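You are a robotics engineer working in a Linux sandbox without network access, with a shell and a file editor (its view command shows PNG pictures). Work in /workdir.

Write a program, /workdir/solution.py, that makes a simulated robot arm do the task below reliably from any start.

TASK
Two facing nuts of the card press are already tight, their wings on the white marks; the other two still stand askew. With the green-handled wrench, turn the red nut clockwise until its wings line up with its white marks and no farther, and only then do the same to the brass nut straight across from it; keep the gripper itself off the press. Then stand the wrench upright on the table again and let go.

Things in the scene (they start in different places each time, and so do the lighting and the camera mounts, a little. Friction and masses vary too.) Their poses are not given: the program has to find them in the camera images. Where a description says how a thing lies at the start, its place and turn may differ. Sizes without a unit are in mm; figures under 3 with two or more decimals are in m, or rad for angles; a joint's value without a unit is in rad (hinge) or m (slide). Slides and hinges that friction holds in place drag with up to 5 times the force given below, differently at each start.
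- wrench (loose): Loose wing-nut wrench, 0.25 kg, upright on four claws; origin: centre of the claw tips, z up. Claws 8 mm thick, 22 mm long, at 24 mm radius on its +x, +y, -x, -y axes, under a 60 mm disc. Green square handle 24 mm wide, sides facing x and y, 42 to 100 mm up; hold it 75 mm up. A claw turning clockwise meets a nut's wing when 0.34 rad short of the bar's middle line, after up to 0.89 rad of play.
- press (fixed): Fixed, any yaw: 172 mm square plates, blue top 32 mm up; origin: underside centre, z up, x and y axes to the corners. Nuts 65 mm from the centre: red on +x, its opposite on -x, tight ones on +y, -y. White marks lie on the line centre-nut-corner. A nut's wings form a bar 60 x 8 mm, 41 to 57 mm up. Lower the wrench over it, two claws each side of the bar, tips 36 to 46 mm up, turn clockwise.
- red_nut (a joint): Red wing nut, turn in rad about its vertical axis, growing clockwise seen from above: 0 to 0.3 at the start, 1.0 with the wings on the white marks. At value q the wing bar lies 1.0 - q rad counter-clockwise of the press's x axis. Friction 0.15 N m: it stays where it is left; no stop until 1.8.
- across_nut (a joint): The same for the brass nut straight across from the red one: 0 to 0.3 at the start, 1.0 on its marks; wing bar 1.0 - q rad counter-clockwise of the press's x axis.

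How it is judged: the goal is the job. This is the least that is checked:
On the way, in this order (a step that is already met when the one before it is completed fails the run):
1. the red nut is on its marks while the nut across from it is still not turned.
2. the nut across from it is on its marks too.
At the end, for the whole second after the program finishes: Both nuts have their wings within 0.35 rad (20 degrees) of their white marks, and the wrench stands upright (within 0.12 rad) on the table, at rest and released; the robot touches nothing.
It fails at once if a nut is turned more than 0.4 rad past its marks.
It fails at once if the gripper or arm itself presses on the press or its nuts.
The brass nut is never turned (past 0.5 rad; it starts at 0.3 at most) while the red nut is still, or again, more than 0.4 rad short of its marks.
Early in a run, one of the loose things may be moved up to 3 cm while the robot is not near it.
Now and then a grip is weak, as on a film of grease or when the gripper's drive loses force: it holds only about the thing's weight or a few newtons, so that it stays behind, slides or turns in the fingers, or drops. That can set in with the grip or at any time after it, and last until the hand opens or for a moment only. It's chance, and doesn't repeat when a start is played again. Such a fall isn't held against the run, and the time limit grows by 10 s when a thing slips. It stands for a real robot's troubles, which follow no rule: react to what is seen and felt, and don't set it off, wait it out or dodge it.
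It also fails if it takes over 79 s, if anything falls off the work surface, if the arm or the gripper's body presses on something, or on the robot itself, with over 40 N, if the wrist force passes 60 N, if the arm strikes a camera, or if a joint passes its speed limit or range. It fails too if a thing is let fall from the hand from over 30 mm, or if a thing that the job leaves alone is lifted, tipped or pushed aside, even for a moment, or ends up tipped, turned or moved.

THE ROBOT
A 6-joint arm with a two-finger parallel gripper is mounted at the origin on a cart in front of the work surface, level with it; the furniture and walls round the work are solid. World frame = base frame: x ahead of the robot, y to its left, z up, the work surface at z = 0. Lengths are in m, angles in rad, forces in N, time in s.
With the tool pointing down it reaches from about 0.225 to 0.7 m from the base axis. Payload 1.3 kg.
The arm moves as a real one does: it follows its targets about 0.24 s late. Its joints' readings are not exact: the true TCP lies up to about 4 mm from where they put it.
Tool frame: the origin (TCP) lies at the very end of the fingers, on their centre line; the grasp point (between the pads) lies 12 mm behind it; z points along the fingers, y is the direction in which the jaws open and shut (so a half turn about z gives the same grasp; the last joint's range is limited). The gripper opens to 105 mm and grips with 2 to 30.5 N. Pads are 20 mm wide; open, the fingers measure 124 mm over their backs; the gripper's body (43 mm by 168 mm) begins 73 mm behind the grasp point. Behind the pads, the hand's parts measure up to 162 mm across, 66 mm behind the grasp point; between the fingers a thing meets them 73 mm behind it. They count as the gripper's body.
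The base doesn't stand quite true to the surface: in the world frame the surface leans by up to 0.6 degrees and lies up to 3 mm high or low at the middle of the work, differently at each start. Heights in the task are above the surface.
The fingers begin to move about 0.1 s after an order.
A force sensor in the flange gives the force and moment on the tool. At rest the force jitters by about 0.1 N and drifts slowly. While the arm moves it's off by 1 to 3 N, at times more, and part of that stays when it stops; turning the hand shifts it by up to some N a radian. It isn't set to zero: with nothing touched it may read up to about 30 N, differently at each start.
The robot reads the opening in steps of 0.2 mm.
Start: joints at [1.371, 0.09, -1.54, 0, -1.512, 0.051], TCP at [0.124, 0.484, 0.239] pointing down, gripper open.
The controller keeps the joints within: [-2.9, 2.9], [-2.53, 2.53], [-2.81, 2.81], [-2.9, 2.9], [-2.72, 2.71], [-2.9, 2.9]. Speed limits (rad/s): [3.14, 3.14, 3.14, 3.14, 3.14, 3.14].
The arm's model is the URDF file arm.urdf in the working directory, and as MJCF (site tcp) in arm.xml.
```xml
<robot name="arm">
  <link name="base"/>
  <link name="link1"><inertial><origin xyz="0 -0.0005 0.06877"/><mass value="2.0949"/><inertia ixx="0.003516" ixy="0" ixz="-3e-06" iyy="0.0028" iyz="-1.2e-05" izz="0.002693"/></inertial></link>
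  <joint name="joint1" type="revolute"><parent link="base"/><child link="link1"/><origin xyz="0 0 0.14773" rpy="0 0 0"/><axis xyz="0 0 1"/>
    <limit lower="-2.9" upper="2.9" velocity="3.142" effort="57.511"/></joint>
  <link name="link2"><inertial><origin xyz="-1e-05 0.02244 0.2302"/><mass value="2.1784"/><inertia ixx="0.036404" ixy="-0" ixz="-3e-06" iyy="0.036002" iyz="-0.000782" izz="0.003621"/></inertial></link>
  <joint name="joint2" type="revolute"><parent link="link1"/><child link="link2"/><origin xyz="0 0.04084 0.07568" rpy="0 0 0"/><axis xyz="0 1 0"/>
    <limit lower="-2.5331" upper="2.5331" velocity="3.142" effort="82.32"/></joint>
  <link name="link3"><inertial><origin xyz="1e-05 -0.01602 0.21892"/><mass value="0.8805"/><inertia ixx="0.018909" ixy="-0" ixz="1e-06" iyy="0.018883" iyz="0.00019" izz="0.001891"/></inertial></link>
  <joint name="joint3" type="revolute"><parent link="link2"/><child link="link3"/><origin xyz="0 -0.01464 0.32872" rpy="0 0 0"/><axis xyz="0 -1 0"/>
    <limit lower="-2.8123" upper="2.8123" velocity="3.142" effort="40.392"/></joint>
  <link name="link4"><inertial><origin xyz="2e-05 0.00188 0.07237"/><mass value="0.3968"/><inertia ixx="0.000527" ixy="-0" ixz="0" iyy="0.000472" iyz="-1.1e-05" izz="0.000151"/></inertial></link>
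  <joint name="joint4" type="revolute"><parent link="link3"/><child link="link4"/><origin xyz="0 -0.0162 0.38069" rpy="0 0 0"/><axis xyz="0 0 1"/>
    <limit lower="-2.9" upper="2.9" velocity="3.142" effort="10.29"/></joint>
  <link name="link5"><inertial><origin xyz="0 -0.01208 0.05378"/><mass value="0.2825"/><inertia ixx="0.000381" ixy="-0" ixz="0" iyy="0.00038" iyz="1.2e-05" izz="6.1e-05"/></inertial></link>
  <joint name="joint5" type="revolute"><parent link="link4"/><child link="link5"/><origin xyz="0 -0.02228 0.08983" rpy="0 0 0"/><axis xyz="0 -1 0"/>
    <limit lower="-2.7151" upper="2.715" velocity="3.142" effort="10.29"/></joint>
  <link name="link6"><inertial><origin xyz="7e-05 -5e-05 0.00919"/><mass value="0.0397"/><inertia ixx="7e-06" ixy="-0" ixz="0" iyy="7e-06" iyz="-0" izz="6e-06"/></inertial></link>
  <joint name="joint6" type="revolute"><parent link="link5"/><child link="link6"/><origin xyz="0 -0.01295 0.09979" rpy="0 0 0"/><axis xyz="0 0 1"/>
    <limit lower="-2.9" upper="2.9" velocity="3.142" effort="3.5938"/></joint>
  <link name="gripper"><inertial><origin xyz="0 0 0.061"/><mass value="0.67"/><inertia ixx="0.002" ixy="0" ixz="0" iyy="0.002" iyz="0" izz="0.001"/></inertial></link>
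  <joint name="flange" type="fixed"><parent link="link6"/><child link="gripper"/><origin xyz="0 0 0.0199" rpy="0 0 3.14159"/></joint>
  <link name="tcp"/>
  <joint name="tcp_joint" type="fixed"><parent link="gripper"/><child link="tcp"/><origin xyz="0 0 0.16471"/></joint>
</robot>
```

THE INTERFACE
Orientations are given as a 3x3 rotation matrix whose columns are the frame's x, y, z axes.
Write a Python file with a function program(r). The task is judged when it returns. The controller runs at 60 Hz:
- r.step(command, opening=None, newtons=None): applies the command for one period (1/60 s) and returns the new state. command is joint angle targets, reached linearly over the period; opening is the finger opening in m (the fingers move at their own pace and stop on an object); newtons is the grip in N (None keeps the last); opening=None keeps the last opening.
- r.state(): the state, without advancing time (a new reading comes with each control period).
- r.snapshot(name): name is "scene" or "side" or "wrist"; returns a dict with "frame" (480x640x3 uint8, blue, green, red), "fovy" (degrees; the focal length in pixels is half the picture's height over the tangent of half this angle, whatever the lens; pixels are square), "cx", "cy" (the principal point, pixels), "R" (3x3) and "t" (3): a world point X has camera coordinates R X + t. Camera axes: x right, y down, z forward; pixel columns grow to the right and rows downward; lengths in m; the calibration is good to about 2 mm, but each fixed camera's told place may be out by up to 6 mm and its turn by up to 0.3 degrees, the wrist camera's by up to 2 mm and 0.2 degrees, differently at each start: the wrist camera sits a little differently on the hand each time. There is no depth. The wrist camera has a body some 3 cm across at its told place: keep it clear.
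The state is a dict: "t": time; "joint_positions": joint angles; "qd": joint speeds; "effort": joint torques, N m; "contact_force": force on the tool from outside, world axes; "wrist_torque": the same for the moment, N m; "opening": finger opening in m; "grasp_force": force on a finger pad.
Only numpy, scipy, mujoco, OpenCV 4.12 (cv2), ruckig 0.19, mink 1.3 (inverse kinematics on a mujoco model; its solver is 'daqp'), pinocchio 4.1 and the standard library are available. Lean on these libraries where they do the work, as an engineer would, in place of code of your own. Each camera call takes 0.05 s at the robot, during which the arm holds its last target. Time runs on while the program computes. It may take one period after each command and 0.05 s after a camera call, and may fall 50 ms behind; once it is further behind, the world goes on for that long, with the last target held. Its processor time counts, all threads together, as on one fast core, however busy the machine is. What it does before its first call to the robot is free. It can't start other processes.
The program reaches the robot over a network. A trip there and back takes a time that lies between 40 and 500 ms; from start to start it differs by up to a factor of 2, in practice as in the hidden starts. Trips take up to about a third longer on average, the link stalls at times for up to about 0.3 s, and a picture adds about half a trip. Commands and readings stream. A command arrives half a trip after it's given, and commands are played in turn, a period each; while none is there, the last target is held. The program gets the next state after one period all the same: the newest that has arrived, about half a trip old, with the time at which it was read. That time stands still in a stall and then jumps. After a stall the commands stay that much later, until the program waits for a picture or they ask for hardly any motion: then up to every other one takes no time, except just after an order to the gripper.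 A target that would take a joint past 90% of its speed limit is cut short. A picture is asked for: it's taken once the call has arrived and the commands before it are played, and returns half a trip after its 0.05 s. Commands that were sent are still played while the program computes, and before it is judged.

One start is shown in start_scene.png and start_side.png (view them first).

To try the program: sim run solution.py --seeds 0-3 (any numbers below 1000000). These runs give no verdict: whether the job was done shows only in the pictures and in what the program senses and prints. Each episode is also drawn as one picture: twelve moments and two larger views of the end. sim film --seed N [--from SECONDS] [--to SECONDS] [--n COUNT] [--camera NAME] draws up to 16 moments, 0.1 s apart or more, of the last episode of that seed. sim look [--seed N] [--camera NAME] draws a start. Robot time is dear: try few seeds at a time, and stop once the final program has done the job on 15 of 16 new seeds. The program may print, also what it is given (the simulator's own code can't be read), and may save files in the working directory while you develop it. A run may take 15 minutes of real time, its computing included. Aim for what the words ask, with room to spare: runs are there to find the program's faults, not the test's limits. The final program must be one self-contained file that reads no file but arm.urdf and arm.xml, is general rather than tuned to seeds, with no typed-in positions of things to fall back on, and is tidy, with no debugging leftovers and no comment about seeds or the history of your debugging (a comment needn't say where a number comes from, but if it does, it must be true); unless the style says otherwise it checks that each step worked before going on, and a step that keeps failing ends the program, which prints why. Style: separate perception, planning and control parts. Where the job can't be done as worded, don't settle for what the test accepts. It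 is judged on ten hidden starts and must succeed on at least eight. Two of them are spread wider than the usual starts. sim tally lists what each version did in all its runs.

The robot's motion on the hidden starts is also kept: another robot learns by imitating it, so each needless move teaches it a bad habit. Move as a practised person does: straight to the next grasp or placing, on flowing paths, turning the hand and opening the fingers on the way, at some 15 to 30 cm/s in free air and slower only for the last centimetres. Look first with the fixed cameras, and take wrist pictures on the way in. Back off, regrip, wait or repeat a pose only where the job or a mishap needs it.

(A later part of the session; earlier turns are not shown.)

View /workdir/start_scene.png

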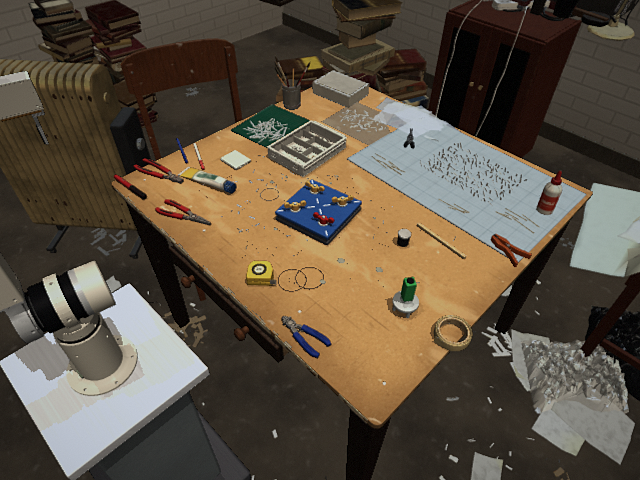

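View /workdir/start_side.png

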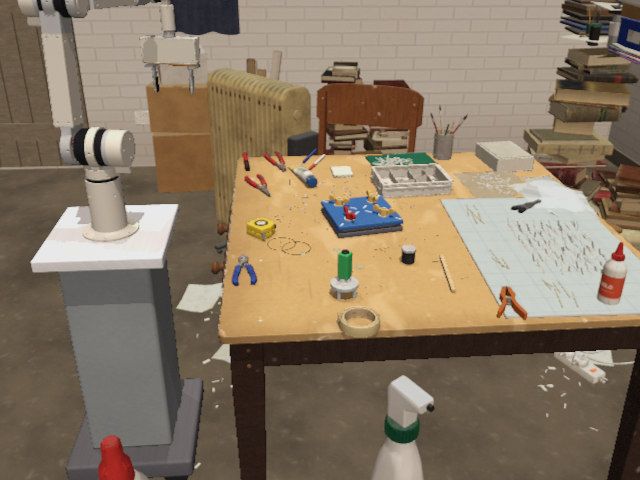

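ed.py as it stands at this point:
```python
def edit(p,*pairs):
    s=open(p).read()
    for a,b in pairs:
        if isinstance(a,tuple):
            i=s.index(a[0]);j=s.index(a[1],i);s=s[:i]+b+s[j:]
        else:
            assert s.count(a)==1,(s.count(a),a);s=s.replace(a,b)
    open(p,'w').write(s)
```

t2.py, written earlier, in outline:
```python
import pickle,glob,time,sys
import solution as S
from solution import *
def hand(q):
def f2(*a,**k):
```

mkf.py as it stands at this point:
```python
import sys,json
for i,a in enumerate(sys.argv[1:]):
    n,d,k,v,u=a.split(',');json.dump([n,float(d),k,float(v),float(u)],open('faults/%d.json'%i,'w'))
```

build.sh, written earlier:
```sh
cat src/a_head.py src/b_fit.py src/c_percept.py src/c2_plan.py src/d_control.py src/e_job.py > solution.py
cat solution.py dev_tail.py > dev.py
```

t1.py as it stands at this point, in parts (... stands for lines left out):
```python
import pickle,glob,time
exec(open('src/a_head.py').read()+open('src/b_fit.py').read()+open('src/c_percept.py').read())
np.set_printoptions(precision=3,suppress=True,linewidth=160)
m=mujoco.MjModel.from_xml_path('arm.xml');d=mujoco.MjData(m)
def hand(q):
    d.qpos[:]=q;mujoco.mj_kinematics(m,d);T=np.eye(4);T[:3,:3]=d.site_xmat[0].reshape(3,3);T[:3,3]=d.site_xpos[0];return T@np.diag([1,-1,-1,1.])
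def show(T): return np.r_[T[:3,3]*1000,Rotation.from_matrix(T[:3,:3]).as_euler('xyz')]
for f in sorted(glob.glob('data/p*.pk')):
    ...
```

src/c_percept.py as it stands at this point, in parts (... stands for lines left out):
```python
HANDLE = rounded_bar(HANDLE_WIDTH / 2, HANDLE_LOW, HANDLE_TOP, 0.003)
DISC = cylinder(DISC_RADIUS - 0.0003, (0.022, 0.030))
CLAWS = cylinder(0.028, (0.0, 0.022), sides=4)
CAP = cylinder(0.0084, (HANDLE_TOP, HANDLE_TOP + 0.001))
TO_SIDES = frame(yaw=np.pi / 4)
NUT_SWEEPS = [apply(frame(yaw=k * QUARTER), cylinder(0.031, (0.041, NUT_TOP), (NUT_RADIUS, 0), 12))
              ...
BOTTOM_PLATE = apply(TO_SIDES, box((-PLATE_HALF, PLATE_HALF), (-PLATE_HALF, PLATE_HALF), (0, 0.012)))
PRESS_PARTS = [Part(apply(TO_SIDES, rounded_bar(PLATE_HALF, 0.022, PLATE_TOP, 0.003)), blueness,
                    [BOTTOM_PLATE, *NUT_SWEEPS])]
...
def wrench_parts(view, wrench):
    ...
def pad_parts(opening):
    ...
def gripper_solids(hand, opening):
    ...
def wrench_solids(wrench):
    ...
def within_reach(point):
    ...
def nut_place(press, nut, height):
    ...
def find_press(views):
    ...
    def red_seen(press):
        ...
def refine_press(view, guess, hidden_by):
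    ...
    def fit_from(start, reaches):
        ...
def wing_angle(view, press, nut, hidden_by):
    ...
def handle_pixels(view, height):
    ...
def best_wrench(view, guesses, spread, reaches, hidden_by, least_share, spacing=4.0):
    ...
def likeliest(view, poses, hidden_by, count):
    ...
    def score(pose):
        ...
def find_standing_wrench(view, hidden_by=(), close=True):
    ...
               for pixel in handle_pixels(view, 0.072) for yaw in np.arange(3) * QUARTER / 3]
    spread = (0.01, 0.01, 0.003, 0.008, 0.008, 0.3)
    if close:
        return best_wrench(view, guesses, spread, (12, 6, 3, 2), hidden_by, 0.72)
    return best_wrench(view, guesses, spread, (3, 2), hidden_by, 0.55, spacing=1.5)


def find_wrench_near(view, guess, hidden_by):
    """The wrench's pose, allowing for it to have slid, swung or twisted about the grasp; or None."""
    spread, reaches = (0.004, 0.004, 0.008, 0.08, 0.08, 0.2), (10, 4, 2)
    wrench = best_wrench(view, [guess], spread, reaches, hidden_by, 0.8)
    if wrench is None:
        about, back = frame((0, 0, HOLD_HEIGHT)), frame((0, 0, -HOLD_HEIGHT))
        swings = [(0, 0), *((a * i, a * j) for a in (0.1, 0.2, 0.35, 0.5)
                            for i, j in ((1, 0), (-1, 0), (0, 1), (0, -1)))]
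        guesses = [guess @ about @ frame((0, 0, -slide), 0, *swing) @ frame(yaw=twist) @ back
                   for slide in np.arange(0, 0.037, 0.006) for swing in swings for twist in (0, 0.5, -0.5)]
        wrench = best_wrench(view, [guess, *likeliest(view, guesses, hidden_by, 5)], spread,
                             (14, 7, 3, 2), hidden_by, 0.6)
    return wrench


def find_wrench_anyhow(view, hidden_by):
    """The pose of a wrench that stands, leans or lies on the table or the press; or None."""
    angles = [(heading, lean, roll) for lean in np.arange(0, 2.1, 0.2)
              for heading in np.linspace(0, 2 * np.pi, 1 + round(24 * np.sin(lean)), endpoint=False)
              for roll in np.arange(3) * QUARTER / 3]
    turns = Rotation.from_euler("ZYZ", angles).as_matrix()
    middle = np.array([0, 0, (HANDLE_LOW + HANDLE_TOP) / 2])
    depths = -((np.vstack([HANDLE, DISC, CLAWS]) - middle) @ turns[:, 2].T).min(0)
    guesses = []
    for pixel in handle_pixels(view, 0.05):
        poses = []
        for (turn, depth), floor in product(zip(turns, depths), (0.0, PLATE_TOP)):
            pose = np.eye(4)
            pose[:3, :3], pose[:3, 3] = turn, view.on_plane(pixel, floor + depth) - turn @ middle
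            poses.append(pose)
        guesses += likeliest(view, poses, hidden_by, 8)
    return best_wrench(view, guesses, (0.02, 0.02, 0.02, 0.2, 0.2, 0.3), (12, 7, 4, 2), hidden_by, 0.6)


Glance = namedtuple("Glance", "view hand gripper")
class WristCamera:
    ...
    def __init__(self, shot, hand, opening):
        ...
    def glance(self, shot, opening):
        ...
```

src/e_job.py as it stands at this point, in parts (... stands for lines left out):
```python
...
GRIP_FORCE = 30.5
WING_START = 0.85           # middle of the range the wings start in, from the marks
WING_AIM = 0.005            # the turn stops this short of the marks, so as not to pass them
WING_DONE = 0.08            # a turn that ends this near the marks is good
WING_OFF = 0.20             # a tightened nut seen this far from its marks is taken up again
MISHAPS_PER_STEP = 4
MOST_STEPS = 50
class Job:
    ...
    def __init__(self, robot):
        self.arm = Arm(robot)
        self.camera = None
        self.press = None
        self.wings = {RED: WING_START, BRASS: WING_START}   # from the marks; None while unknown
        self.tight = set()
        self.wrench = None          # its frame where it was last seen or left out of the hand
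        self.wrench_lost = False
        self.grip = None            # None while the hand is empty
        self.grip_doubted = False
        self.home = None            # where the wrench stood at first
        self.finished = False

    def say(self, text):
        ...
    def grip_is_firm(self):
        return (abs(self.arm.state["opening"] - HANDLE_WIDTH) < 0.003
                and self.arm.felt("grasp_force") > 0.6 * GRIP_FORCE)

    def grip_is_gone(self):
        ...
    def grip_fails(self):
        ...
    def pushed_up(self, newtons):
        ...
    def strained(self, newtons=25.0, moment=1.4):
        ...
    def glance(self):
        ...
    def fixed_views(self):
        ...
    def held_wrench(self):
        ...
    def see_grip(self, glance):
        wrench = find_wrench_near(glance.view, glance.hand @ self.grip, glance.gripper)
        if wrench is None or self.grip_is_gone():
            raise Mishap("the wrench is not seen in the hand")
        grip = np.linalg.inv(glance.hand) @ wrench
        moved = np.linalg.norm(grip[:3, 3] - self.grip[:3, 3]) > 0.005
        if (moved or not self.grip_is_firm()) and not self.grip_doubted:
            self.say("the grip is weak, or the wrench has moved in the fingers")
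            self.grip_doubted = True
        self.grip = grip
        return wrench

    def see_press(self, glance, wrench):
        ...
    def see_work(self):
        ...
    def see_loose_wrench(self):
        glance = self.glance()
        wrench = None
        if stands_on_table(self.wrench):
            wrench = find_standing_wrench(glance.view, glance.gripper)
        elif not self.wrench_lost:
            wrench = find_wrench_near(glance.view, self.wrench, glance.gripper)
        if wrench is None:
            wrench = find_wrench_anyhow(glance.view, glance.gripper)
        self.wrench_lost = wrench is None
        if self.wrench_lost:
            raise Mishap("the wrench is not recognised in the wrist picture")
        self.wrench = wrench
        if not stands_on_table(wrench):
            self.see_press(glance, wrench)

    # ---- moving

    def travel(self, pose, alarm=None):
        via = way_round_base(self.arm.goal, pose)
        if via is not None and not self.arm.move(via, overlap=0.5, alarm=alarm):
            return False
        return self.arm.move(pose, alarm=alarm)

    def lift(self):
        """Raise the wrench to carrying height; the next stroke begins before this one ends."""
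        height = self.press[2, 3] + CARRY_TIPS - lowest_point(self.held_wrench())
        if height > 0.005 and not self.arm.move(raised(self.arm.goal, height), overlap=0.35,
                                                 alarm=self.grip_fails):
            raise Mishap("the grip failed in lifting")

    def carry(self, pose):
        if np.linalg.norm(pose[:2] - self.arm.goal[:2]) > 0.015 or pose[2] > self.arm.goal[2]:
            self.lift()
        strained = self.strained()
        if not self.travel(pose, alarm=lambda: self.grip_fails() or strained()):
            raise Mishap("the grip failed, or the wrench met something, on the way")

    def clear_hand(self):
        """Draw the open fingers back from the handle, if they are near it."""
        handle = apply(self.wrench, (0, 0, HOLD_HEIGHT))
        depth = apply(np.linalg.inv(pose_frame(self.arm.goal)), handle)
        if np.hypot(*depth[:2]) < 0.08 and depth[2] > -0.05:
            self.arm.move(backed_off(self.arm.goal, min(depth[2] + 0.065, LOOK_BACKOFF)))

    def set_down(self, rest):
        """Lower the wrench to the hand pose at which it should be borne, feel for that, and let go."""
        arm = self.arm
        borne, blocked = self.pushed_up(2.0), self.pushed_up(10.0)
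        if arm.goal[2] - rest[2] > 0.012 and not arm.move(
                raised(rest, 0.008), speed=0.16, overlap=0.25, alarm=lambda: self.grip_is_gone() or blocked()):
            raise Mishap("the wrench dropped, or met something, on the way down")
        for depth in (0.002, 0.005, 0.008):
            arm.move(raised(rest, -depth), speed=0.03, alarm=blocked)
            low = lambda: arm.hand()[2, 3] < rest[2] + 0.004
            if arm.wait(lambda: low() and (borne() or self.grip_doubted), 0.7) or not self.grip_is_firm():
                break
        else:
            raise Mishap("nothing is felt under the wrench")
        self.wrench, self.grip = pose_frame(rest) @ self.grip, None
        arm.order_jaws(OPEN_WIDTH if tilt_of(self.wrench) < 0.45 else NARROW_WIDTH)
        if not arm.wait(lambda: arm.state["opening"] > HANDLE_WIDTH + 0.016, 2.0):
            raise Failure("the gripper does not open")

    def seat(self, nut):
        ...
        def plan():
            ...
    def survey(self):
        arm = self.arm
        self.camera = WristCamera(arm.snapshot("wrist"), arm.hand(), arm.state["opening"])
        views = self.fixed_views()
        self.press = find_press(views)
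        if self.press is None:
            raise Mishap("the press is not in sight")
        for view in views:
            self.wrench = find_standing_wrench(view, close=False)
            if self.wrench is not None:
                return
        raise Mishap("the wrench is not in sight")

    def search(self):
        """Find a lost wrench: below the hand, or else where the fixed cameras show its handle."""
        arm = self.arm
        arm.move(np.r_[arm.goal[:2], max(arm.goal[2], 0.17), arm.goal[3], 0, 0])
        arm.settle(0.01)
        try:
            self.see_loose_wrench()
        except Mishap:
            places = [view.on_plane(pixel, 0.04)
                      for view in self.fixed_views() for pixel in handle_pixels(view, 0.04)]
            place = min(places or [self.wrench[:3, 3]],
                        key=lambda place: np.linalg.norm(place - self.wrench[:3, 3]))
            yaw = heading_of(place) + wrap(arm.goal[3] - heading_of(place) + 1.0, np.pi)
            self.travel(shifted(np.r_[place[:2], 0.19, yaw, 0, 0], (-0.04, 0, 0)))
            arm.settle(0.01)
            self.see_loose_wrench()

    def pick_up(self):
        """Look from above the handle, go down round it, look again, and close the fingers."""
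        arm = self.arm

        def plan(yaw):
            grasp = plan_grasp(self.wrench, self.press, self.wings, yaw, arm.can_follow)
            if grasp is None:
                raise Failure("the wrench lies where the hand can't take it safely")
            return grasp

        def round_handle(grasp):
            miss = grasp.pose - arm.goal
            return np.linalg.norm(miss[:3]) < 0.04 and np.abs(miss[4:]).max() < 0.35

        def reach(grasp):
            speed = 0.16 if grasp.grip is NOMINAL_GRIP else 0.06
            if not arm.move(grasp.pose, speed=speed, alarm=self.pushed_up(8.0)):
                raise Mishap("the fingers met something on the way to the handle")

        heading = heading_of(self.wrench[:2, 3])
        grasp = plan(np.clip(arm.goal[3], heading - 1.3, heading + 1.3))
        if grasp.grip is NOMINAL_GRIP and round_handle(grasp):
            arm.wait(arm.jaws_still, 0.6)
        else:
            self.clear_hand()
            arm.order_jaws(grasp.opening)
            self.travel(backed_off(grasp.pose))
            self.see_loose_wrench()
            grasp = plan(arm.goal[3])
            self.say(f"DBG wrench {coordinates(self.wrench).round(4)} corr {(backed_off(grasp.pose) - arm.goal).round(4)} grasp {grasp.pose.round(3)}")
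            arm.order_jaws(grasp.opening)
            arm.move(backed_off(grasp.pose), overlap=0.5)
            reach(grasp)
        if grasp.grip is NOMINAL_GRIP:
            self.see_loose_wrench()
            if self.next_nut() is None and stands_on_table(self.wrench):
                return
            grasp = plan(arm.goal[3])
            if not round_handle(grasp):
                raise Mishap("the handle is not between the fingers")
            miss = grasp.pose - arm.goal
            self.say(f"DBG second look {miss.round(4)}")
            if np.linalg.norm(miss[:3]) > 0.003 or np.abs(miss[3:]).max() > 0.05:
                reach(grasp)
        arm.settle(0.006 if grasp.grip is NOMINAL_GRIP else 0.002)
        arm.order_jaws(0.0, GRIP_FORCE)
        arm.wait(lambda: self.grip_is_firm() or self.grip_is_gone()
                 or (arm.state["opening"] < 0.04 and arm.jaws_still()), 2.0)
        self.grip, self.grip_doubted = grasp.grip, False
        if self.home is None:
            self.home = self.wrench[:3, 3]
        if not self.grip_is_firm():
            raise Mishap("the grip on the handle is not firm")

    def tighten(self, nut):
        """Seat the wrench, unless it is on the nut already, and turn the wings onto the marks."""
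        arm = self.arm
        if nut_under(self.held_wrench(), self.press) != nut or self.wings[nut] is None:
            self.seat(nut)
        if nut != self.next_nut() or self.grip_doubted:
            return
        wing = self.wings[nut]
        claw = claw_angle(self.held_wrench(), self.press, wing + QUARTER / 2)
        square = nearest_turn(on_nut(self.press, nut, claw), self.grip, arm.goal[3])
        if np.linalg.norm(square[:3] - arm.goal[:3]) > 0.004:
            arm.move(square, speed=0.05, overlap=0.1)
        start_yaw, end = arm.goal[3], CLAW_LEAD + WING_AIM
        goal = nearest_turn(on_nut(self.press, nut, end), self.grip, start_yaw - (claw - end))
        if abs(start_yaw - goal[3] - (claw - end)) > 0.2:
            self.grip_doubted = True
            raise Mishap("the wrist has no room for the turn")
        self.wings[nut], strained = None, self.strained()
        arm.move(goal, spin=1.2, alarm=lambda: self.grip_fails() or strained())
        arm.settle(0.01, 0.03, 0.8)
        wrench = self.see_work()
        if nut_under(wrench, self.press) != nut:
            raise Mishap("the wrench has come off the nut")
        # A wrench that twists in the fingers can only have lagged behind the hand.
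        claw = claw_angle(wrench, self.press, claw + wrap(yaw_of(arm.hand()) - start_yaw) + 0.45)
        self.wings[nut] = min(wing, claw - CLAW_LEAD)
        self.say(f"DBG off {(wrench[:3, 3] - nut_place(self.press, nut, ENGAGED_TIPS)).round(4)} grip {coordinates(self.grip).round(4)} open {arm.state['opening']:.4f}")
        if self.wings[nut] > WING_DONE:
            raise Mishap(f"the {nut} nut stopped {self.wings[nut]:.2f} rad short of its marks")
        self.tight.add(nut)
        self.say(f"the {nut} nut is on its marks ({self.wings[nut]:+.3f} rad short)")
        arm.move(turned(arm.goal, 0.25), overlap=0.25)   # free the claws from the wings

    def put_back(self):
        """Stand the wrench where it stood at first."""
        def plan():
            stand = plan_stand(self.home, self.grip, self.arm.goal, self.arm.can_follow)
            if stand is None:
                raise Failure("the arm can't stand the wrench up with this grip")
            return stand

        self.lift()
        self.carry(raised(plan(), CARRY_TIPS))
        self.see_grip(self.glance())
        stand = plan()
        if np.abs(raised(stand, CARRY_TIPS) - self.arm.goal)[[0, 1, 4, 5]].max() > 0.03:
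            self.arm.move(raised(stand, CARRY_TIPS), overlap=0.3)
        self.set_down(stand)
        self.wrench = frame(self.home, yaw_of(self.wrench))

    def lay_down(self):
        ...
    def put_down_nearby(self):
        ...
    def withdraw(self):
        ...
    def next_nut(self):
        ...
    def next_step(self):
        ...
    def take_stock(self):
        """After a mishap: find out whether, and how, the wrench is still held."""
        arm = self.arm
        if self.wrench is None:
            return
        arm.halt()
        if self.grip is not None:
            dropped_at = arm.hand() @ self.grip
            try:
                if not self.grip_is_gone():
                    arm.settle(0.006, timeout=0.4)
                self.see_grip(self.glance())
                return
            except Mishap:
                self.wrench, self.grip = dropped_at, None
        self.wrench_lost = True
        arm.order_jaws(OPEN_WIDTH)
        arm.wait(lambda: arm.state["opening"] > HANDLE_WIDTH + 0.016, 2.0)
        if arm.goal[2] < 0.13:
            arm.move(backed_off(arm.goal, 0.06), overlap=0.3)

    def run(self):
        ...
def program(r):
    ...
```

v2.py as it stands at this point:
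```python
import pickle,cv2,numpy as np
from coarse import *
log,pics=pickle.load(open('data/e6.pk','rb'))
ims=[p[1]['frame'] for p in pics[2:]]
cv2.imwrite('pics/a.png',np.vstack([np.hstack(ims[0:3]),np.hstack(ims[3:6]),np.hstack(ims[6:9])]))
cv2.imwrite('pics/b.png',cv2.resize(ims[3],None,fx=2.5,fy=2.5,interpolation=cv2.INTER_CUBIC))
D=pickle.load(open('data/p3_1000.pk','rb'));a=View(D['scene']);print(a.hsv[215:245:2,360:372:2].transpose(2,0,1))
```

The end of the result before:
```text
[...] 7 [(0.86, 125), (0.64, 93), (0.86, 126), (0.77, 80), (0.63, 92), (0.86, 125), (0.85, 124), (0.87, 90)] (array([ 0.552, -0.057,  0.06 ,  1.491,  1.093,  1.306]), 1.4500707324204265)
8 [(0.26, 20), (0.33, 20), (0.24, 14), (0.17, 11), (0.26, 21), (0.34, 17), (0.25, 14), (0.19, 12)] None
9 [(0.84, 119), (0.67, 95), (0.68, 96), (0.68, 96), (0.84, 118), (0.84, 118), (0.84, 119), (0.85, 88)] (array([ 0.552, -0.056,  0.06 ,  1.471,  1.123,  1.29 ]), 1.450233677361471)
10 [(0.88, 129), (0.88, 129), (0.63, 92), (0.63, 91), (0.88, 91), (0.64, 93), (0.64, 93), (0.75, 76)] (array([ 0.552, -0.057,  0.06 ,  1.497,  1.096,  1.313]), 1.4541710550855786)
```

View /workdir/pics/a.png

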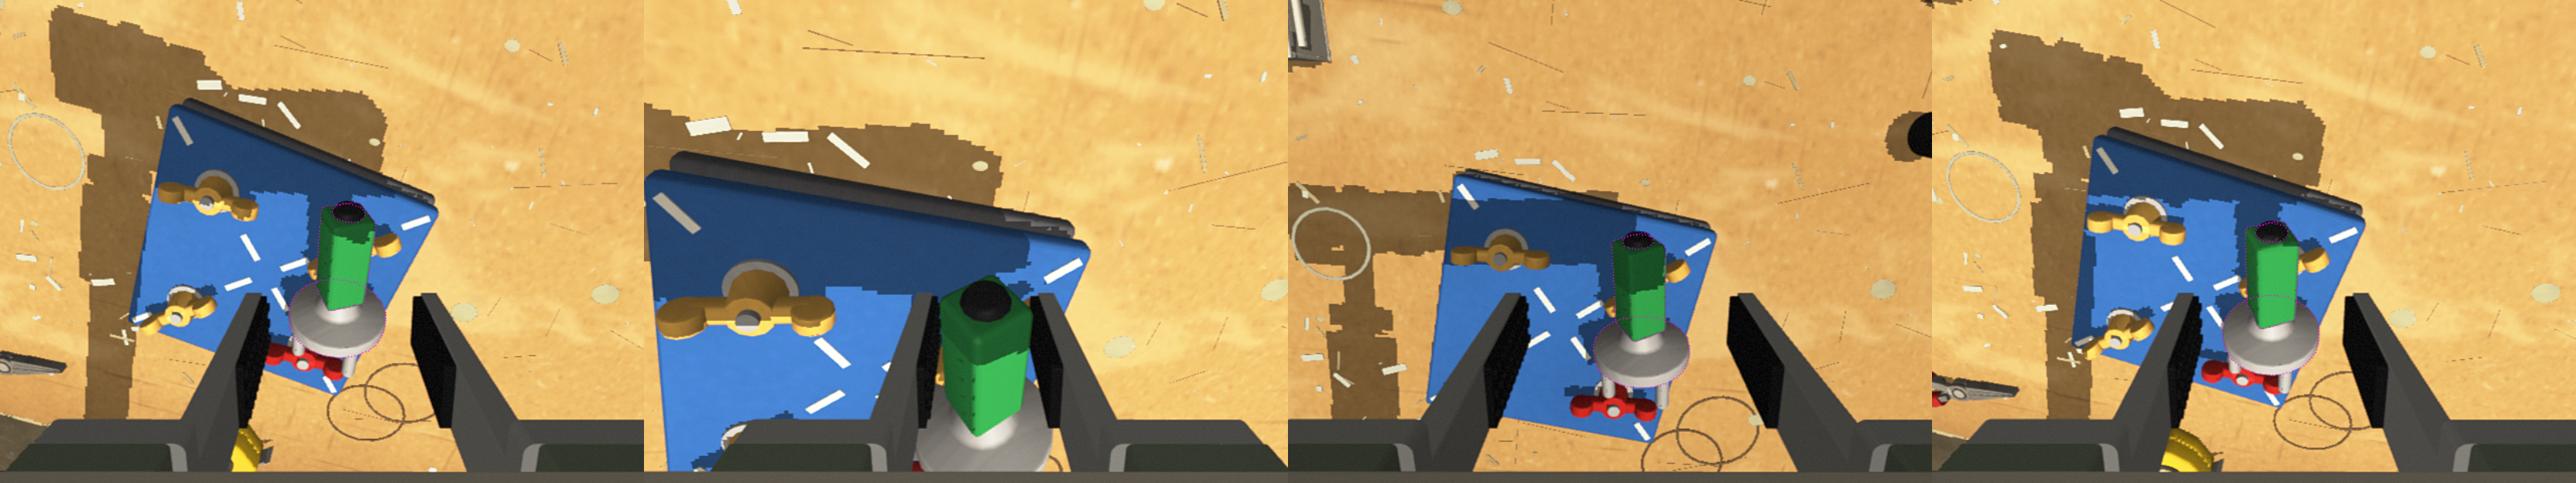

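```bash
cd /workdir; python - <<'E'
from ed import edit
edit('src/c_percept.py',
(("def find_wrench_near","def find_wrench_anyhow"),'''def follow_wrench(view, guesses, hidden_by, least_share=0.8):
    """The pose of a wrench that is close to one of the guesses, or None."""
    return best_wrench(view, guesses, (0.004, 0.004, 0.008, 0.08, 0.08, 0.2), (12, 5, 2), hidden_by, least_share)


def find_held_wrench(view, hand, grip, hidden_by):
    """The wrench's pose, allowing for it to have slid, swung or twisted between the pads; or None."""
    wrench = follow_wrench(view, [hand @ grip], hidden_by)
    if wrench is None:
        swings = [hand @ frame((0, 0, PAD_SETBACK), 0, swing) @ frame((0, 0, -PAD_SETBACK)) @ grip
                  for swing in np.arange(-1.56, 1.57, 0.12)]
        shifts = [frame((0, 0, -slide), twist)
                  for slide in np.arange(0, 0.037, 0.006) for twist in (0, 0.5, -0.5)]
        guesses = likeliest(view, [swing @ shift for swing in swings for shift in shifts], hidden_by, 6)
        wrench = follow_wrench(view, [hand @ grip, *guesses], hidden_by, 0.55)
    return wrench


'''))
edit('src/e_job.py',
('''        return (abs(self.arm.state["opening"] - HANDLE_WIDTH) < 0.003
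                and self.arm.felt("grasp_force") > 0.6 * GRIP_FORCE)''','''        return (not self.grip_is_gone() and self.arm.state["opening"] < self.grip_width + 0.005
                and self.arm.felt("grasp_force") > 0.6 * GRIP_FORCE)'''),
("        self.grip_doubted = False\n        self.home","        self.grip_width = HANDLE_WIDTH\n        self.grip_doubted = False\n        self.home"),
("find_wrench_near(glance.view, glance.hand @ self.grip, glance.gripper)","find_held_wrench(glance.view, glance.hand, self.grip, glance.gripper)"),
("find_wrench_near(glance.view, self.wrench, glance.gripper)","follow_wrench(glance.view, [self.wrench], glance.gripper)"),
(("        arm.order_jaws(0.0, GRIP_FORCE)","    def tighten"),'''        self.close_jaws(grasp)

'''),
("    def set_down",'''    def close_jaws(self, grasp):
        arm = self.arm
        self.grip, self.grip_width, self.grip_doubted = grasp.grip, HANDLE_WIDTH, False
        if self.home is None:
            self.home = self.wrench[:3, 3]
        arm.order_jaws(0.0, GRIP_FORCE)
        arm.wait(lambda: self.grip_is_firm() or self.grip_is_gone()
                 or (arm.state["opening"] < 0.04 and arm.jaws_still()), 2.0)
        if grasp.grip is not NOMINAL_GRIP and HANDLE_WIDTH + 0.003 < arm.state["opening"] < 0.036:
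            # A fallen wrench that did not roll flat against the pads is held by its handle's edges.
            self.grip, self.grip_width = np.linalg.inv(arm.hand()) @ self.wrench, arm.state["opening"]
        if not self.grip_is_firm():
            raise Mishap("the grip on the handle is not firm")

    def set_down'''),
('''        if self.wings[nut] > WING_DONE:
            raise Mishap(f"the {nut} nut stopped {self.wings[nut]:.2f} rad short of its marks")
        self.tight.add(nut)
        self.say(f"the {nut} nut is on its marks ({self.wings[nut]:+.3f} rad short)")
        arm.move(turned(arm.goal, 0.25), overlap=0.25)   # free the claws from the wings
''','''        self.say(f"the {nut} nut's wings are {self.wings[nut]:+.3f} rad short of the marks")
        if self.wings[nut] < WING_DONE:
            self.tight.add(nut)
            slack = 0.25 + np.clip(wrap(yaw_of(self.grip), QUARTER), 0, 0.3)
            arm.move(turned(arm.goal, slack), overlap=0.25)   # frees the claws from the wings
        elif self.wings[nut] > wing - 0.02 and not self.grip_doubted:
            raise Mishap(f"the {nut} nut does not follow the wrench")
'''),
('''    def travel(self, pose, alarm=None):''','''    def travel(self, pose, overlap=0.0, alarm=None):'''),
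("return self.arm.move(pose, alarm=alarm)","return self.arm.move(pose, overlap=overlap, alarm=alarm)"),
("    def carry(self, pose):","    def carry(self, pose, overlap=0.0):"),
("self.travel(pose, alarm=lambda","self.travel(pose, overlap, alarm=lambda"),
(("        self.lift()\n        self.carry(raised(plan(), CARRY_TIPS))","        self.set_down(stand)"),'''        arm = self.arm
        self.lift()
        stand = plan()
        if tilt_of(self.grip) < 0.3:   # curve down to just above the most it can have slid
            self.carry(raised(stand, CARRY_TIPS), overlap=0.35)
            arm.move(raised(stand, 0.045), speed=0.16)
        else:
            self.carry(raised(stand, CARRY_TIPS))
        self.see_grip(self.glance())
        stand = plan()
        height = arm.goal[2] - stand[2]
        if np.abs(raised(stand, height) - arm.goal).max() > 0.03:
            arm.move(raised(stand, max(height, 0.03)), overlap=0.2)
'''),
('''            except Mishap:
                self.wrench, self.grip = dropped_at, None
''','''            except Mishap:
                arm.wait(lambda: self.grip_is_gone() or arm.jaws_still(), 0.5)
                if not self.grip_is_gone() and arm.felt("grasp_force") > 0.5:
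                    self.grip_doubted = True   # still felt, so it must not be let go in the air
                    return
                self.wrench, self.grip = dropped_at, None
'''),
('''        if nut != self.next_nut() or self.grip_doubted:
            return
''','''        if nut != self.next_nut() or self.grip_doubted:
            return   # what was seen on the way in calls for another step first
'''))
E
sh build.sh; cat > t6.py <<'E'
from t2 import *
log,pics=pickle.load(open('data/r_215693_2094.pk','rb'));ims=[]
cam=WristCamera(pics[0][1],hand(pics[0][2]['joint_positions']),pics[0][2]['opening'])
g=cam.glance(pics[12][1],.05);W=find_wrench_anyhow(g.view,g.gripper);g=cam.glance(pics[13][1],.0315);grip=np.linalg.inv(g.hand)@W
for k in (13,14,19):
    g=cam.glance(pics[k][1],pics[k][2]['opening']);sh()
    if k==19: grip=np.linalg.inv(frame((0,0,.075),0,-1.05)@frame((0,0,-.012)))
    W=find_held_wrench(g.view,g.hand,grip,g.gripper);print(k,sh(),None if W is None else (tilt_of(grip),tilt_of(np.linalg.inv(g.hand)@W)))
    im=pics[k][1]['frame'].copy()
    if W is not None:
        for p in wrench_parts(g.view,W):
            for u in outline(g.view,W,p.points,3)[1]: im[int(round(u[1]))%480,int(round(u[0]))%640]=(255,0,255)
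    ims.append(im)
cv2.imwrite('pics/a.png',np.hstack(ims))
E
python t6.py
```

View /workdir/pics/a.png

```text
13 [(0.92, 90)] (1.2004216559885927, 1.2002538855765634)
14 [(0.92, 90)] (1.2004216559885927, 1.199916772738808)
19 [(0.22, 16), (0.22, 16), (0.43, 40), (0.48, 40), (0.23, 20), (0.3, 27), (0.42, 38), (0.22, 20)] None
```

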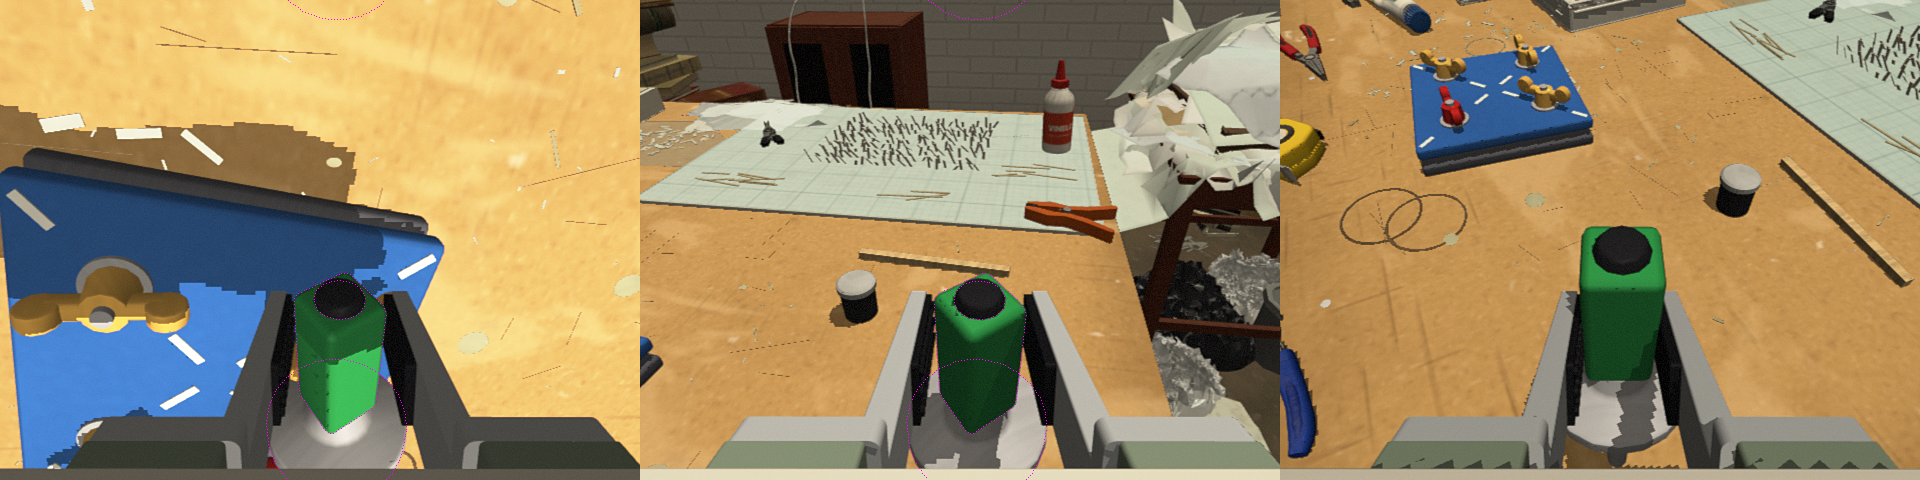

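```bash
cd /workdir; sed -i '/DBG/d' src/e_job.py; sh build.sh; python mkf.py "tighten the red,1.2,open,0.0245,0.03" "tighten the red,1.9,open,0.032,0.4" "tighten the red,0.05,force,2,99" "tighten the brass,1.9,open,0.029,99"; sim run dev.py --seeds 23-26; sed -n '/= job/,$p' solution.py
```

```text
seed 23: ran (25.37 s, 0.29 s of it while the program computed)
  peaks (forces smoothed over 0.04 s; joint_speed as a share of its limit): {'wrist_N': 5.55, 'joint_speed': 0.5}
  printed:
    FAULT ['tighten the red', 1.2, 'open', 0.0245, 0.03]
      0.0 s  look over the bench
      0.4 s  pick up the wrench
      5.7 s  tighten the red nut
       INJECT 6.95 open 0.0245
     10.6 s  the red nut's wings are +0.098 rad short of the marks
     10.6 s  tighten the red nut
     11.3 s  the red nut's wings are +0.031 rad short of the marks
     11.8 s  tighten the brass nut
     17.3 s  the brass nut's wings are +0.022 rad short of the marks
     17.7 s  stand the wrench on the table
     21.2 s  withdraw
     22.1 s  done: both nuts are on their marks and the wrench stands on the table
    TRUTH [0.020000000000000573, 0.020000000000000573]
    saved data/r_215805_2231.pk
seed 24: ran (35.27 s, 0.88 s of it while the program computed)
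  peaks (forces smoothed over 0.04 s; joint_speed as a share of its limit): {'wrist_N': 33.68, 'joint_speed': 0.45}
  printed:
    FAULT ['tighten the brass', 1.9, 'open', 0.029, 99.0]
      0.0 s  look over the bench
      0.3 s  pick up the wrench
      6.0 s  tighten the red nut
     11.6 s  the red nut's wings are +0.028 rad short of the marks
     12.0 s  tighten the brass nut
       INJECT 13.95 open 0.029
     15.0 s  mishap: the wrench did not go down over the nut
     15.8 s  find the wrench
     16.4 s  pick up the wrench
     19.0 s  tighten the brass nut
     19.2 s  mishap: the grip failed in lifting
     19.7 s  the grip is weak, or the wrench has moved in the fingers
     19.7 s  put the wrench down to take it anew
     20.4 s  pick up the wrench
     22.2 s  tighten the brass nut
     26.0 s  the brass nut's wings are +0.021 rad short of the marks
     26.4 s  stand the wrench on the table
     30.6 s  withdraw
     31.6 s  done: both nuts are on their marks and the wrench stands on the table
    TRUTH [0.020000000000000573, 0.010000000000000786]
    saved data/r_215822_2234.pk
seed 25: ran (47.75 s, 2.25 s of it while the program computed)
  peaks (forces smoothed over 0.04 s; joint_speed as a share of its limit): {'wrist_N': 3.63, 'joint_speed': 0.46}
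  printed:
    FAULT ['tighten the red', 1.9, 'open', 0.032, 0.4]
      0.0 s  look over the bench
      0.4 s  pick up the wrench
      6.0 s  tighten the red nut
       INJECT 7.8833 open 0.032
      8.5 s  mishap: the wrench is not seen in the hand
      8.8 s  put the wrench down to take it anew
      9.2 s  mishap: the wrench is not seen in the hand
      9.9 s  find the wrench
     13.2 s  pick up the wrench
     18.7 s  stand the wrench on the table
     23.9 s  pick up the wrench
     28.4 s  tighten the red nut
     33.9 s  the red nut's wings are +0.018 rad short of the marks
     34.3 s  tighten the brass nut
     38.7 s  the brass nut's wings are +0.019 rad short of the marks
     39.1 s  stand the wrench on the table
     43.2 s  withdraw
     44.1 s  done: both nuts are on their marks and the wrench stands on the table
    TRUTH [0.020000000000000573, 5.551115123125783e-16]
    saved data/r_215832_2235.pk
seed 26: ran (26.62 s, 0.49 s of it while the program computed)
  peaks (forces smoothed over 0.04 s; joint_speed as a share of its limit): {'wrist_N': 5.65, 'joint_speed': 0.56}
  printed:
    FAULT ['tighten the red', 0.05, 'force', 2.0, 99.0]
      0.0 s  look over the bench
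      0.4 s  pick up the wrench
      6.5 s  tighten the red nut
       INJECT 6.575 force 2.0
      6.7 s  mishap: the grip failed in lifting
      6.8 s  the grip is weak, or the wrench has moved in the fingers
      6.8 s  put the wrench down to take it anew
      7.5 s  pick up the wrench
      8.9 s  tighten the red nut
     14.0 s  the red nut's wings are +0.038 rad short of the marks
     14.4 s  tighten the brass nut
     18.6 s  the brass nut's wings are +0.038 rad short of the marks
     19.0 s  stand the wrench on the table
     22.2 s  withdraw
     23.2 s  done: both nuts are on their marks and the wrench stands on the table
    TRUTH [0.030000000000000804, 0.030000000000000804]
    saved data/r_215810_2237.pk
seed 23 drawn, picture: /workdir/pics/film_38_23.png
seed 24 drawn, picture: /workdir/pics/film_38_24.png
seed 25 drawn, picture: /workdir/pics/film_38_25.png
seed 26 drawn, picture: /workdir/pics/film_38_26.png
4 run
# ============================================================================= job

GRIP_FORCE = 30.5
WING_START = 0.85           # middle of the range the wings start in, from the marks
WING_AIM = 0.005            # the turn stops this short of the marks, so as not to pass them
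WING_DONE = 0.08            # a turn that ends this near the marks is good
WING_OFF = 0.20             # a tightened nut seen this far from its marks is taken up again
MISHAPS_PER_STEP = 4
MOST_STEPS = 50


class Job:
    """Keeps what is known of the scene, and from that picks and runs the next step."""

    def __init__(self, robot):
        self.arm = Arm(robot)
        self.camera = None
        self.press = None
        self.wings = {RED: WING_START, BRASS: WING_START}   # from the marks; None while unknown
        self.tight = set()
        self.wrench = None          # its frame where it was last seen or left out of the hand
        self.wrench_lost = False
        self.grip = None            # None while the hand is empty
        self.grip_width = HANDLE_WIDTH
        self.grip_doubted = False
        self.home = None            # where the wrench stood at first
        self.finished = False

    def say(self, text):
        print(f"{self.arm.state['t']:5.1f} s  {text}")

    # ---- feeling

    def grip_is_firm(self):
        return (not self.grip_is_gone() and self.arm.state["opening"] < self.grip_width + 0.005
                and self.arm.felt("grasp_force") > 0.6 * GRIP_FORCE)

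    def grip_is_gone(self):
        return self.arm.state["opening"] < HANDLE_WIDTH - 0.004

    def grip_fails(self):
        return self.grip_is_gone() or not (self.grip_doubted or self.grip_is_firm())

    def pushed_up(self, newtons):
        """A test for the hand being pushed up harder than it is now."""
        rest = self.arm.felt("contact_force", 8)[2]
        return lambda: self.arm.felt("contact_force")[2] - rest > newtons

    def strained(self, newtons=25.0, moment=1.4):
        """A test for the load on the hand changing by more than free motion or a nut's friction explain."""
        force, torque = self.arm.felt("contact_force", 8), self.arm.felt("wrist_torque", 8)
        return lambda: (np.linalg.norm(self.arm.felt("contact_force") - force) > newtons
                        or abs(self.arm.felt("wrist_torque")[2] - torque[2]) > moment)

    # ---- seeing

    def glance(self):
        shot = self.arm.snapshot("wrist")
        return self.camera.glance(shot, self.arm.state["opening"])

    def fixed_views(self):
        return [View(self.arm.snapshot(name)) for name in ("scene", "side")]

    def held_wrench(self):
        return pose_frame(self.arm.goal) @ self.grip

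    def see_grip(self, glance):
        wrench = find_held_wrench(glance.view, glance.hand, self.grip, glance.gripper)
        if wrench is None or self.grip_is_gone():
            raise Mishap("the wrench is not seen in the hand")
        grip = np.linalg.inv(glance.hand) @ wrench
        moved = np.linalg.norm(grip[:3, 3] - self.grip[:3, 3]) > 0.005
        if (moved or not self.grip_is_firm()) and not self.grip_doubted:
            self.say("the grip is weak, or the wrench has moved in the fingers")
            self.grip_doubted = True
        self.grip = grip
        return wrench

    def see_press(self, glance, wrench):
        """Update the press and the wings in sight. False if the press isn't recognised."""
        hidden = glance.gripper + wrench_solids(wrench)
        press = refine_press(glance.view, self.press, hidden)
        if press is None:
            return False
        self.press = press
        for nut in self.wings:
            angle = wing_angle(glance.view, press, nut, hidden)
            if angle is not None:
                self.wings[nut] = angle
                if angle > WING_OFF:
                    self.tight.discard(nut)
        return True

    def see_work(self):
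        glance = self.glance()
        wrench = self.see_grip(glance)
        if not self.see_press(glance, wrench):
            raise Mishap("the press is not recognised in the wrist picture")
        return wrench

    def see_loose_wrench(self):
        glance = self.glance()
        wrench = None
        if stands_on_table(self.wrench):
            wrench = find_standing_wrench(glance.view, glance.gripper)
        elif not self.wrench_lost:
            wrench = follow_wrench(glance.view, [self.wrench], glance.gripper)
        if wrench is None:
            wrench = find_wrench_anyhow(glance.view, glance.gripper)
        self.wrench_lost = wrench is None
        if self.wrench_lost:
            raise Mishap("the wrench is not recognised in the wrist picture")
        self.wrench = wrench
        if not stands_on_table(wrench):
            self.see_press(glance, wrench)

    # ---- moving

    def travel(self, pose, overlap=0.0, alarm=None):
        via = way_round_base(self.arm.goal, pose)
        if via is not None and not self.arm.move(via, overlap=0.5, alarm=alarm):
            return False
        return self.arm.move(pose, overlap=overlap, alarm=alarm)

    def lift(self):
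        """Raise the wrench to carrying height; the next stroke begins before this one ends."""
        height = self.press[2, 3] + CARRY_TIPS - lowest_point(self.held_wrench())
        if height > 0.005 and not self.arm.move(raised(self.arm.goal, height), overlap=0.35,
                                                 alarm=self.grip_fails):
            raise Mishap("the grip failed in lifting")

    def carry(self, pose, overlap=0.0):
        if np.linalg.norm(pose[:2] - self.arm.goal[:2]) > 0.015 or pose[2] > self.arm.goal[2]:
            self.lift()
        strained = self.strained()
        if not self.travel(pose, overlap, alarm=lambda: self.grip_fails() or strained()):
            raise Mishap("the grip failed, or the wrench met something, on the way")

    def clear_hand(self):
        """Draw the open fingers back from the handle, if they are near it."""
        handle = apply(self.wrench, (0, 0, HOLD_HEIGHT))
        depth = apply(np.linalg.inv(pose_frame(self.arm.goal)), handle)
        if np.hypot(*depth[:2]) < 0.08 and depth[2] > -0.05:
            self.arm.move(backed_off(self.arm.goal, min(depth[2] + 0.065, LOOK_BACKOFF)))

    def close_jaws(self, grasp):
        arm = self.arm
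        self.grip, self.grip_width, self.grip_doubted = grasp.grip, HANDLE_WIDTH, False
        if self.home is None:
            self.home = self.wrench[:3, 3]
        arm.order_jaws(0.0, GRIP_FORCE)
        arm.wait(lambda: self.grip_is_firm() or self.grip_is_gone()
                 or (arm.state["opening"] < 0.04 and arm.jaws_still()), 2.0)
        if grasp.grip is not NOMINAL_GRIP and HANDLE_WIDTH + 0.003 < arm.state["opening"] < 0.036:
            # A fallen wrench that did not roll flat against the pads is held by its handle's edges.
            self.grip, self.grip_width = np.linalg.inv(arm.hand()) @ self.wrench, arm.state["opening"]
        if not self.grip_is_firm():
            raise Mishap("the grip on the handle is not firm")

    def set_down(self, rest):
        """Lower the wrench to the hand pose at which it should be borne, feel for that, and let go."""
        arm = self.arm
        borne, blocked = self.pushed_up(2.0), self.pushed_up(10.0)
        if arm.goal[2] - rest[2] > 0.012 and not arm.move(
                raised(rest, 0.008), speed=0.16, overlap=0.25, alarm=lambda: self.grip_is_gone() or blocked()):
            raise Mishap("the wrench dropped, or met something, on the way down")
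        for depth in (0.002, 0.005, 0.008):
            arm.move(raised(rest, -depth), speed=0.03, alarm=blocked)
            low = lambda: arm.hand()[2, 3] < rest[2] + 0.004
            if arm.wait(lambda: low() and (borne() or self.grip_doubted), 0.7) or not self.grip_is_firm():
                break
        else:
            raise Mishap("nothing is felt under the wrench")
        self.wrench, self.grip = pose_frame(rest) @ self.grip, None
        arm.order_jaws(OPEN_WIDTH if tilt_of(self.wrench) < 0.45 else NARROW_WIDTH)
        if not arm.wait(lambda: arm.state["opening"] > HANDLE_WIDTH + 0.016, 2.0):
            raise Failure("the gripper does not open")

    def seat(self, nut):
        """Bring the wrench over the nut, look, and lower its claws round the wings."""
        arm, above = self.arm, CARRY_TIPS - ENGAGED_TIPS

        def plan():
            wing = WING_START if self.wings[nut] is None else self.wings[nut]
            return plan_seat(self.press, nut, wing, self.grip, arm.goal[3])

        lookout = raised(plan(), above)
        self.carry(shifted(lookout, (-0.04, 0, 0.01)) if self.wings[nut] is None else lookout)
        arm.settle(0.016, 0.09, 0.3)
        self.see_work()
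        if tilt_of(self.grip) > 0.3:
            raise Mishap("the wrench hangs askew in the fingers")
        if self.wings[nut] is None:
            raise Mishap(f"the wings of the {nut} nut can't be seen")
        seat = plan()
        arm.move(raised(seat, above), overlap=0.3)
        landed = self.pushed_up(7.0)
        if not arm.move(seat, speed=0.08, overlap=0.1, alarm=lambda: landed() or self.grip_is_gone()):
            arm.move(raised(seat, above))
            raise Mishap("the wrench did not go down over the nut")

    # ---- steps

    def survey(self):
        arm = self.arm
        self.camera = WristCamera(arm.snapshot("wrist"), arm.hand(), arm.state["opening"])
        views = self.fixed_views()
        self.press = find_press(views)
        if self.press is None:
            raise Mishap("the press is not in sight")
        for view in views:
            self.wrench = find_standing_wrench(view, close=False)
            if self.wrench is not None:
                return
        raise Mishap("the wrench is not in sight")

    def search(self):
        """Find a lost wrench: below the hand, or else where the fixed cameras show its handle."""
        arm = self.arm
        arm.move(np.r_[arm.goal[:2], max(arm.goal[2], 0.17), arm.goal[3], 0, 0])
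        arm.settle(0.01)
        try:
            self.see_loose_wrench()
        except Mishap:
            places = [view.on_plane(pixel, 0.04)
                      for view in self.fixed_views() for pixel in handle_pixels(view, 0.04)]
            place = min(places or [self.wrench[:3, 3]],
                        key=lambda place: np.linalg.norm(place - self.wrench[:3, 3]))
            yaw = heading_of(place) + wrap(arm.goal[3] - heading_of(place) + 1.0, np.pi)
            self.travel(shifted(np.r_[place[:2], 0.19, yaw, 0, 0], (-0.04, 0, 0)))
            arm.settle(0.01)
            self.see_loose_wrench()

    def pick_up(self):
        """Look from above the handle, go down round it, look again, and close the fingers."""
        arm = self.arm

        def plan(yaw):
            grasp = plan_grasp(self.wrench, self.press, self.wings, yaw, arm.can_follow)
            if grasp is None:
                raise Failure("the wrench lies where the hand can't take it safely")
            return grasp

        def round_handle(grasp):
            miss = grasp.pose - arm.goal
            return np.linalg.norm(miss[:3]) < 0.04 and np.abs(miss[4:]).max() < 0.35

        def reach(grasp):
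            speed = 0.16 if grasp.grip is NOMINAL_GRIP else 0.06
            if not arm.move(grasp.pose, speed=speed, alarm=self.pushed_up(8.0)):
                raise Mishap("the fingers met something on the way to the handle")

        heading = heading_of(self.wrench[:2, 3])
        grasp = plan(np.clip(arm.goal[3], heading - 1.3, heading + 1.3))
        if grasp.grip is NOMINAL_GRIP and round_handle(grasp):
            arm.wait(arm.jaws_still, 0.6)
        else:
            self.clear_hand()
            arm.order_jaws(grasp.opening)
            self.travel(backed_off(grasp.pose))
            self.see_loose_wrench()
            grasp = plan(arm.goal[3])
            arm.order_jaws(grasp.opening)
            arm.move(backed_off(grasp.pose), overlap=0.5)
            reach(grasp)
        if grasp.grip is NOMINAL_GRIP:
            self.see_loose_wrench()
            if self.next_nut() is None and stands_on_table(self.wrench):
                return
            grasp = plan(arm.goal[3])
            if not round_handle(grasp):
                raise Mishap("the handle is not between the fingers")
            miss = grasp.pose - arm.goal
            if np.linalg.norm(miss[:3]) > 0.003 or np.abs(miss[3:]).max() > 0.05:
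                reach(grasp)
        arm.settle(0.006 if grasp.grip is NOMINAL_GRIP else 0.002)
        self.close_jaws(grasp)

    def tighten(self, nut):
        """Seat the wrench, unless it is on the nut already, and turn the wings onto the marks."""
        arm = self.arm
        if nut_under(self.held_wrench(), self.press) != nut or self.wings[nut] is None:
            self.seat(nut)
        if nut != self.next_nut() or self.grip_doubted:
            return   # what was seen on the way in calls for another step first
        wing = self.wings[nut]
        claw = claw_angle(self.held_wrench(), self.press, wing + QUARTER / 2)
        square = nearest_turn(on_nut(self.press, nut, claw), self.grip, arm.goal[3])
        if np.linalg.norm(square[:3] - arm.goal[:3]) > 0.004:
            arm.move(square, speed=0.05, overlap=0.1)
        start_yaw, end = arm.goal[3], CLAW_LEAD + WING_AIM
        goal = nearest_turn(on_nut(self.press, nut, end), self.grip, start_yaw - (claw - end))
        if abs(start_yaw - goal[3] - (claw - end)) > 0.2:
            self.grip_doubted = True
            raise Mishap("the wrist has no room for the turn")
        self.wings[nut], strained = None, self.strained()
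        arm.move(goal, spin=1.2, alarm=lambda: self.grip_fails() or strained())
        arm.settle(0.01, 0.03, 0.8)
        wrench = self.see_work()
        if nut_under(wrench, self.press) != nut:
            raise Mishap("the wrench has come off the nut")
        # A wrench that twists in the fingers can only have lagged behind the hand.
        claw = claw_angle(wrench, self.press, claw + wrap(yaw_of(arm.hand()) - start_yaw) + 0.45)
        self.wings[nut] = min(wing, claw - CLAW_LEAD)
        self.say(f"the {nut} nut's wings are {self.wings[nut]:+.3f} rad short of the marks")
        if self.wings[nut] < WING_DONE:
            self.tight.add(nut)
            slack = 0.25 + np.clip(wrap(yaw_of(self.grip), QUARTER), 0, 0.3)
            arm.move(turned(arm.goal, slack), overlap=0.25)   # frees the claws from the wings
        elif self.wings[nut] > wing - 0.02 and not self.grip_doubted:
            raise Mishap(f"the {nut} nut does not follow the wrench")

    def put_back(self):
        """Stand the wrench where it stood at first."""
        def plan():
            stand = plan_stand(self.home, self.grip, self.arm.goal, self.arm.can_follow)
            if stand is None:
                raise Failure("the arm can't stand the wrench up with this grip")
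            return stand

        arm = self.arm
        self.lift()
        stand = plan()
        if tilt_of(self.grip) < 0.3:   # curve down to just above the most it can have slid
            self.carry(raised(stand, CARRY_TIPS), overlap=0.35)
            arm.move(raised(stand, 0.045), speed=0.16)
        else:
            self.carry(raised(stand, CARRY_TIPS))
        self.see_grip(self.glance())
        stand = plan()
        height = arm.goal[2] - stand[2]
        if np.abs(raised(stand, height) - arm.goal).max() > 0.03:
            arm.move(raised(stand, max(height, 0.03)), overlap=0.2)
        self.set_down(stand)
        self.wrench = frame(self.home, yaw_of(self.wrench))

    def lay_down(self):
        """Bring a wrench that could only be taken crosswise to where it can be taken better."""
        rest = plan_lay(self.home, self.grip, self.arm.goal)
        if rest is None:
            raise Failure("the arm can't turn the fallen wrench round")
        self.carry(raised(rest, CARRY_TIPS))
        self.set_down(rest)

    def put_down_nearby(self):
        """Give up a poor grip at the nearest place that will bear the wrench."""
        arm, wrench = self.arm, self.held_wrench()
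        over_its_place = (np.linalg.norm(wrench[:2, 3] - self.wrench[:2, 3]) < 0.015
                          and abs(tilt_of(wrench) - tilt_of(self.wrench)) < 0.2)
        if over_its_place and not nut_under(self.wrench, self.press):
            self.set_down(raised(arm.goal, min(lowest_point(self.wrench) - lowest_point(wrench), 0)))
            return
        places = {nut: nut_place(self.press, nut, 0) for nut in NUT_SIDE if tilt_of(self.grip) < 0.3}
        places[None] = self.home
        nut = min(places, key=lambda key: np.linalg.norm(places[key][:2] - wrench[:2, 3]))
        if nut is None:
            (self.lay_down if tilt_of(self.grip) > MOST_SLANT else self.put_back)()
            return
        if nut_under(wrench, self.press) != nut:
            self.seat(nut)
        self.set_down(raised(arm.goal, nut_place(self.press, nut, RESTING_TIPS)[2] - self.held_wrench()[2, 3]))

    def withdraw(self):
        self.clear_hand()
        self.see_loose_wrench()
        self.finished = stands_on_table(self.wrench)

    # ---- deciding

    def next_nut(self):
        return next((nut for nut in (RED, BRASS) if nut not in self.tight), None)

    def next_step(self):
        nut = self.next_nut()
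        if self.wrench is None:
            return "look over the bench", self.survey
        if self.grip is None:
            if self.wrench_lost:
                return "find the wrench", self.search
            if nut is None and stands_on_table(self.wrench):
                return "withdraw", self.withdraw
            return "pick up the wrench", self.pick_up
        if self.grip_doubted:
            return "put the wrench down to take it anew", self.put_down_nearby
        if tilt_of(self.grip) > MOST_SLANT:
            return "lay the wrench down nearer", self.lay_down
        if nut is None or tilt_of(self.grip) > 0.3:
            return "stand the wrench on the table", self.put_back
        return f"tighten the {nut} nut", lambda: self.tighten(nut)

    def take_stock(self):
        """After a mishap: find out whether, and how, the wrench is still held."""
        arm = self.arm
        if self.wrench is None:
            return
        arm.halt()
        if self.grip is not None:
            dropped_at = arm.hand() @ self.grip
            try:
                if not self.grip_is_gone():
                    arm.settle(0.006, timeout=0.4)
                self.see_grip(self.glance())
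                return
            except Mishap:
                arm.wait(lambda: self.grip_is_gone() or arm.jaws_still(), 0.5)
                if not self.grip_is_gone() and arm.felt("grasp_force") > 0.5:
                    self.grip_doubted = True   # still felt, so it must not be let go in the air
                    return
                self.wrench, self.grip = dropped_at, None
        self.wrench_lost = True
        arm.order_jaws(OPEN_WIDTH)
        arm.wait(lambda: arm.state["opening"] > HANDLE_WIDTH + 0.016, 2.0)
        if arm.goal[2] < 0.13:
            arm.move(backed_off(arm.goal, 0.06), overlap=0.3)

    def run(self):
        mishaps = Counter()
        for _ in range(MOST_STEPS):
            name, step = self.next_step()
            self.say(name)
            try:
                step()
            except Mishap as mishap:
                self.say(f"mishap: {mishap}")
                mishaps[name] += 1
                if mishaps[name] > MISHAPS_PER_STEP:
                    raise Failure(f"'{name}' keeps failing: {mishap}") from mishap
                self.take_stock()
            if self.finished:
                self.say("done: both nuts are on their marks and the wrench stands on the table")
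                return
        raise Failure("the job makes no headway")


def program(r):
    try:
        Job(r).run()
    except Failure as failure:
        print("Stopped:", failure)
```

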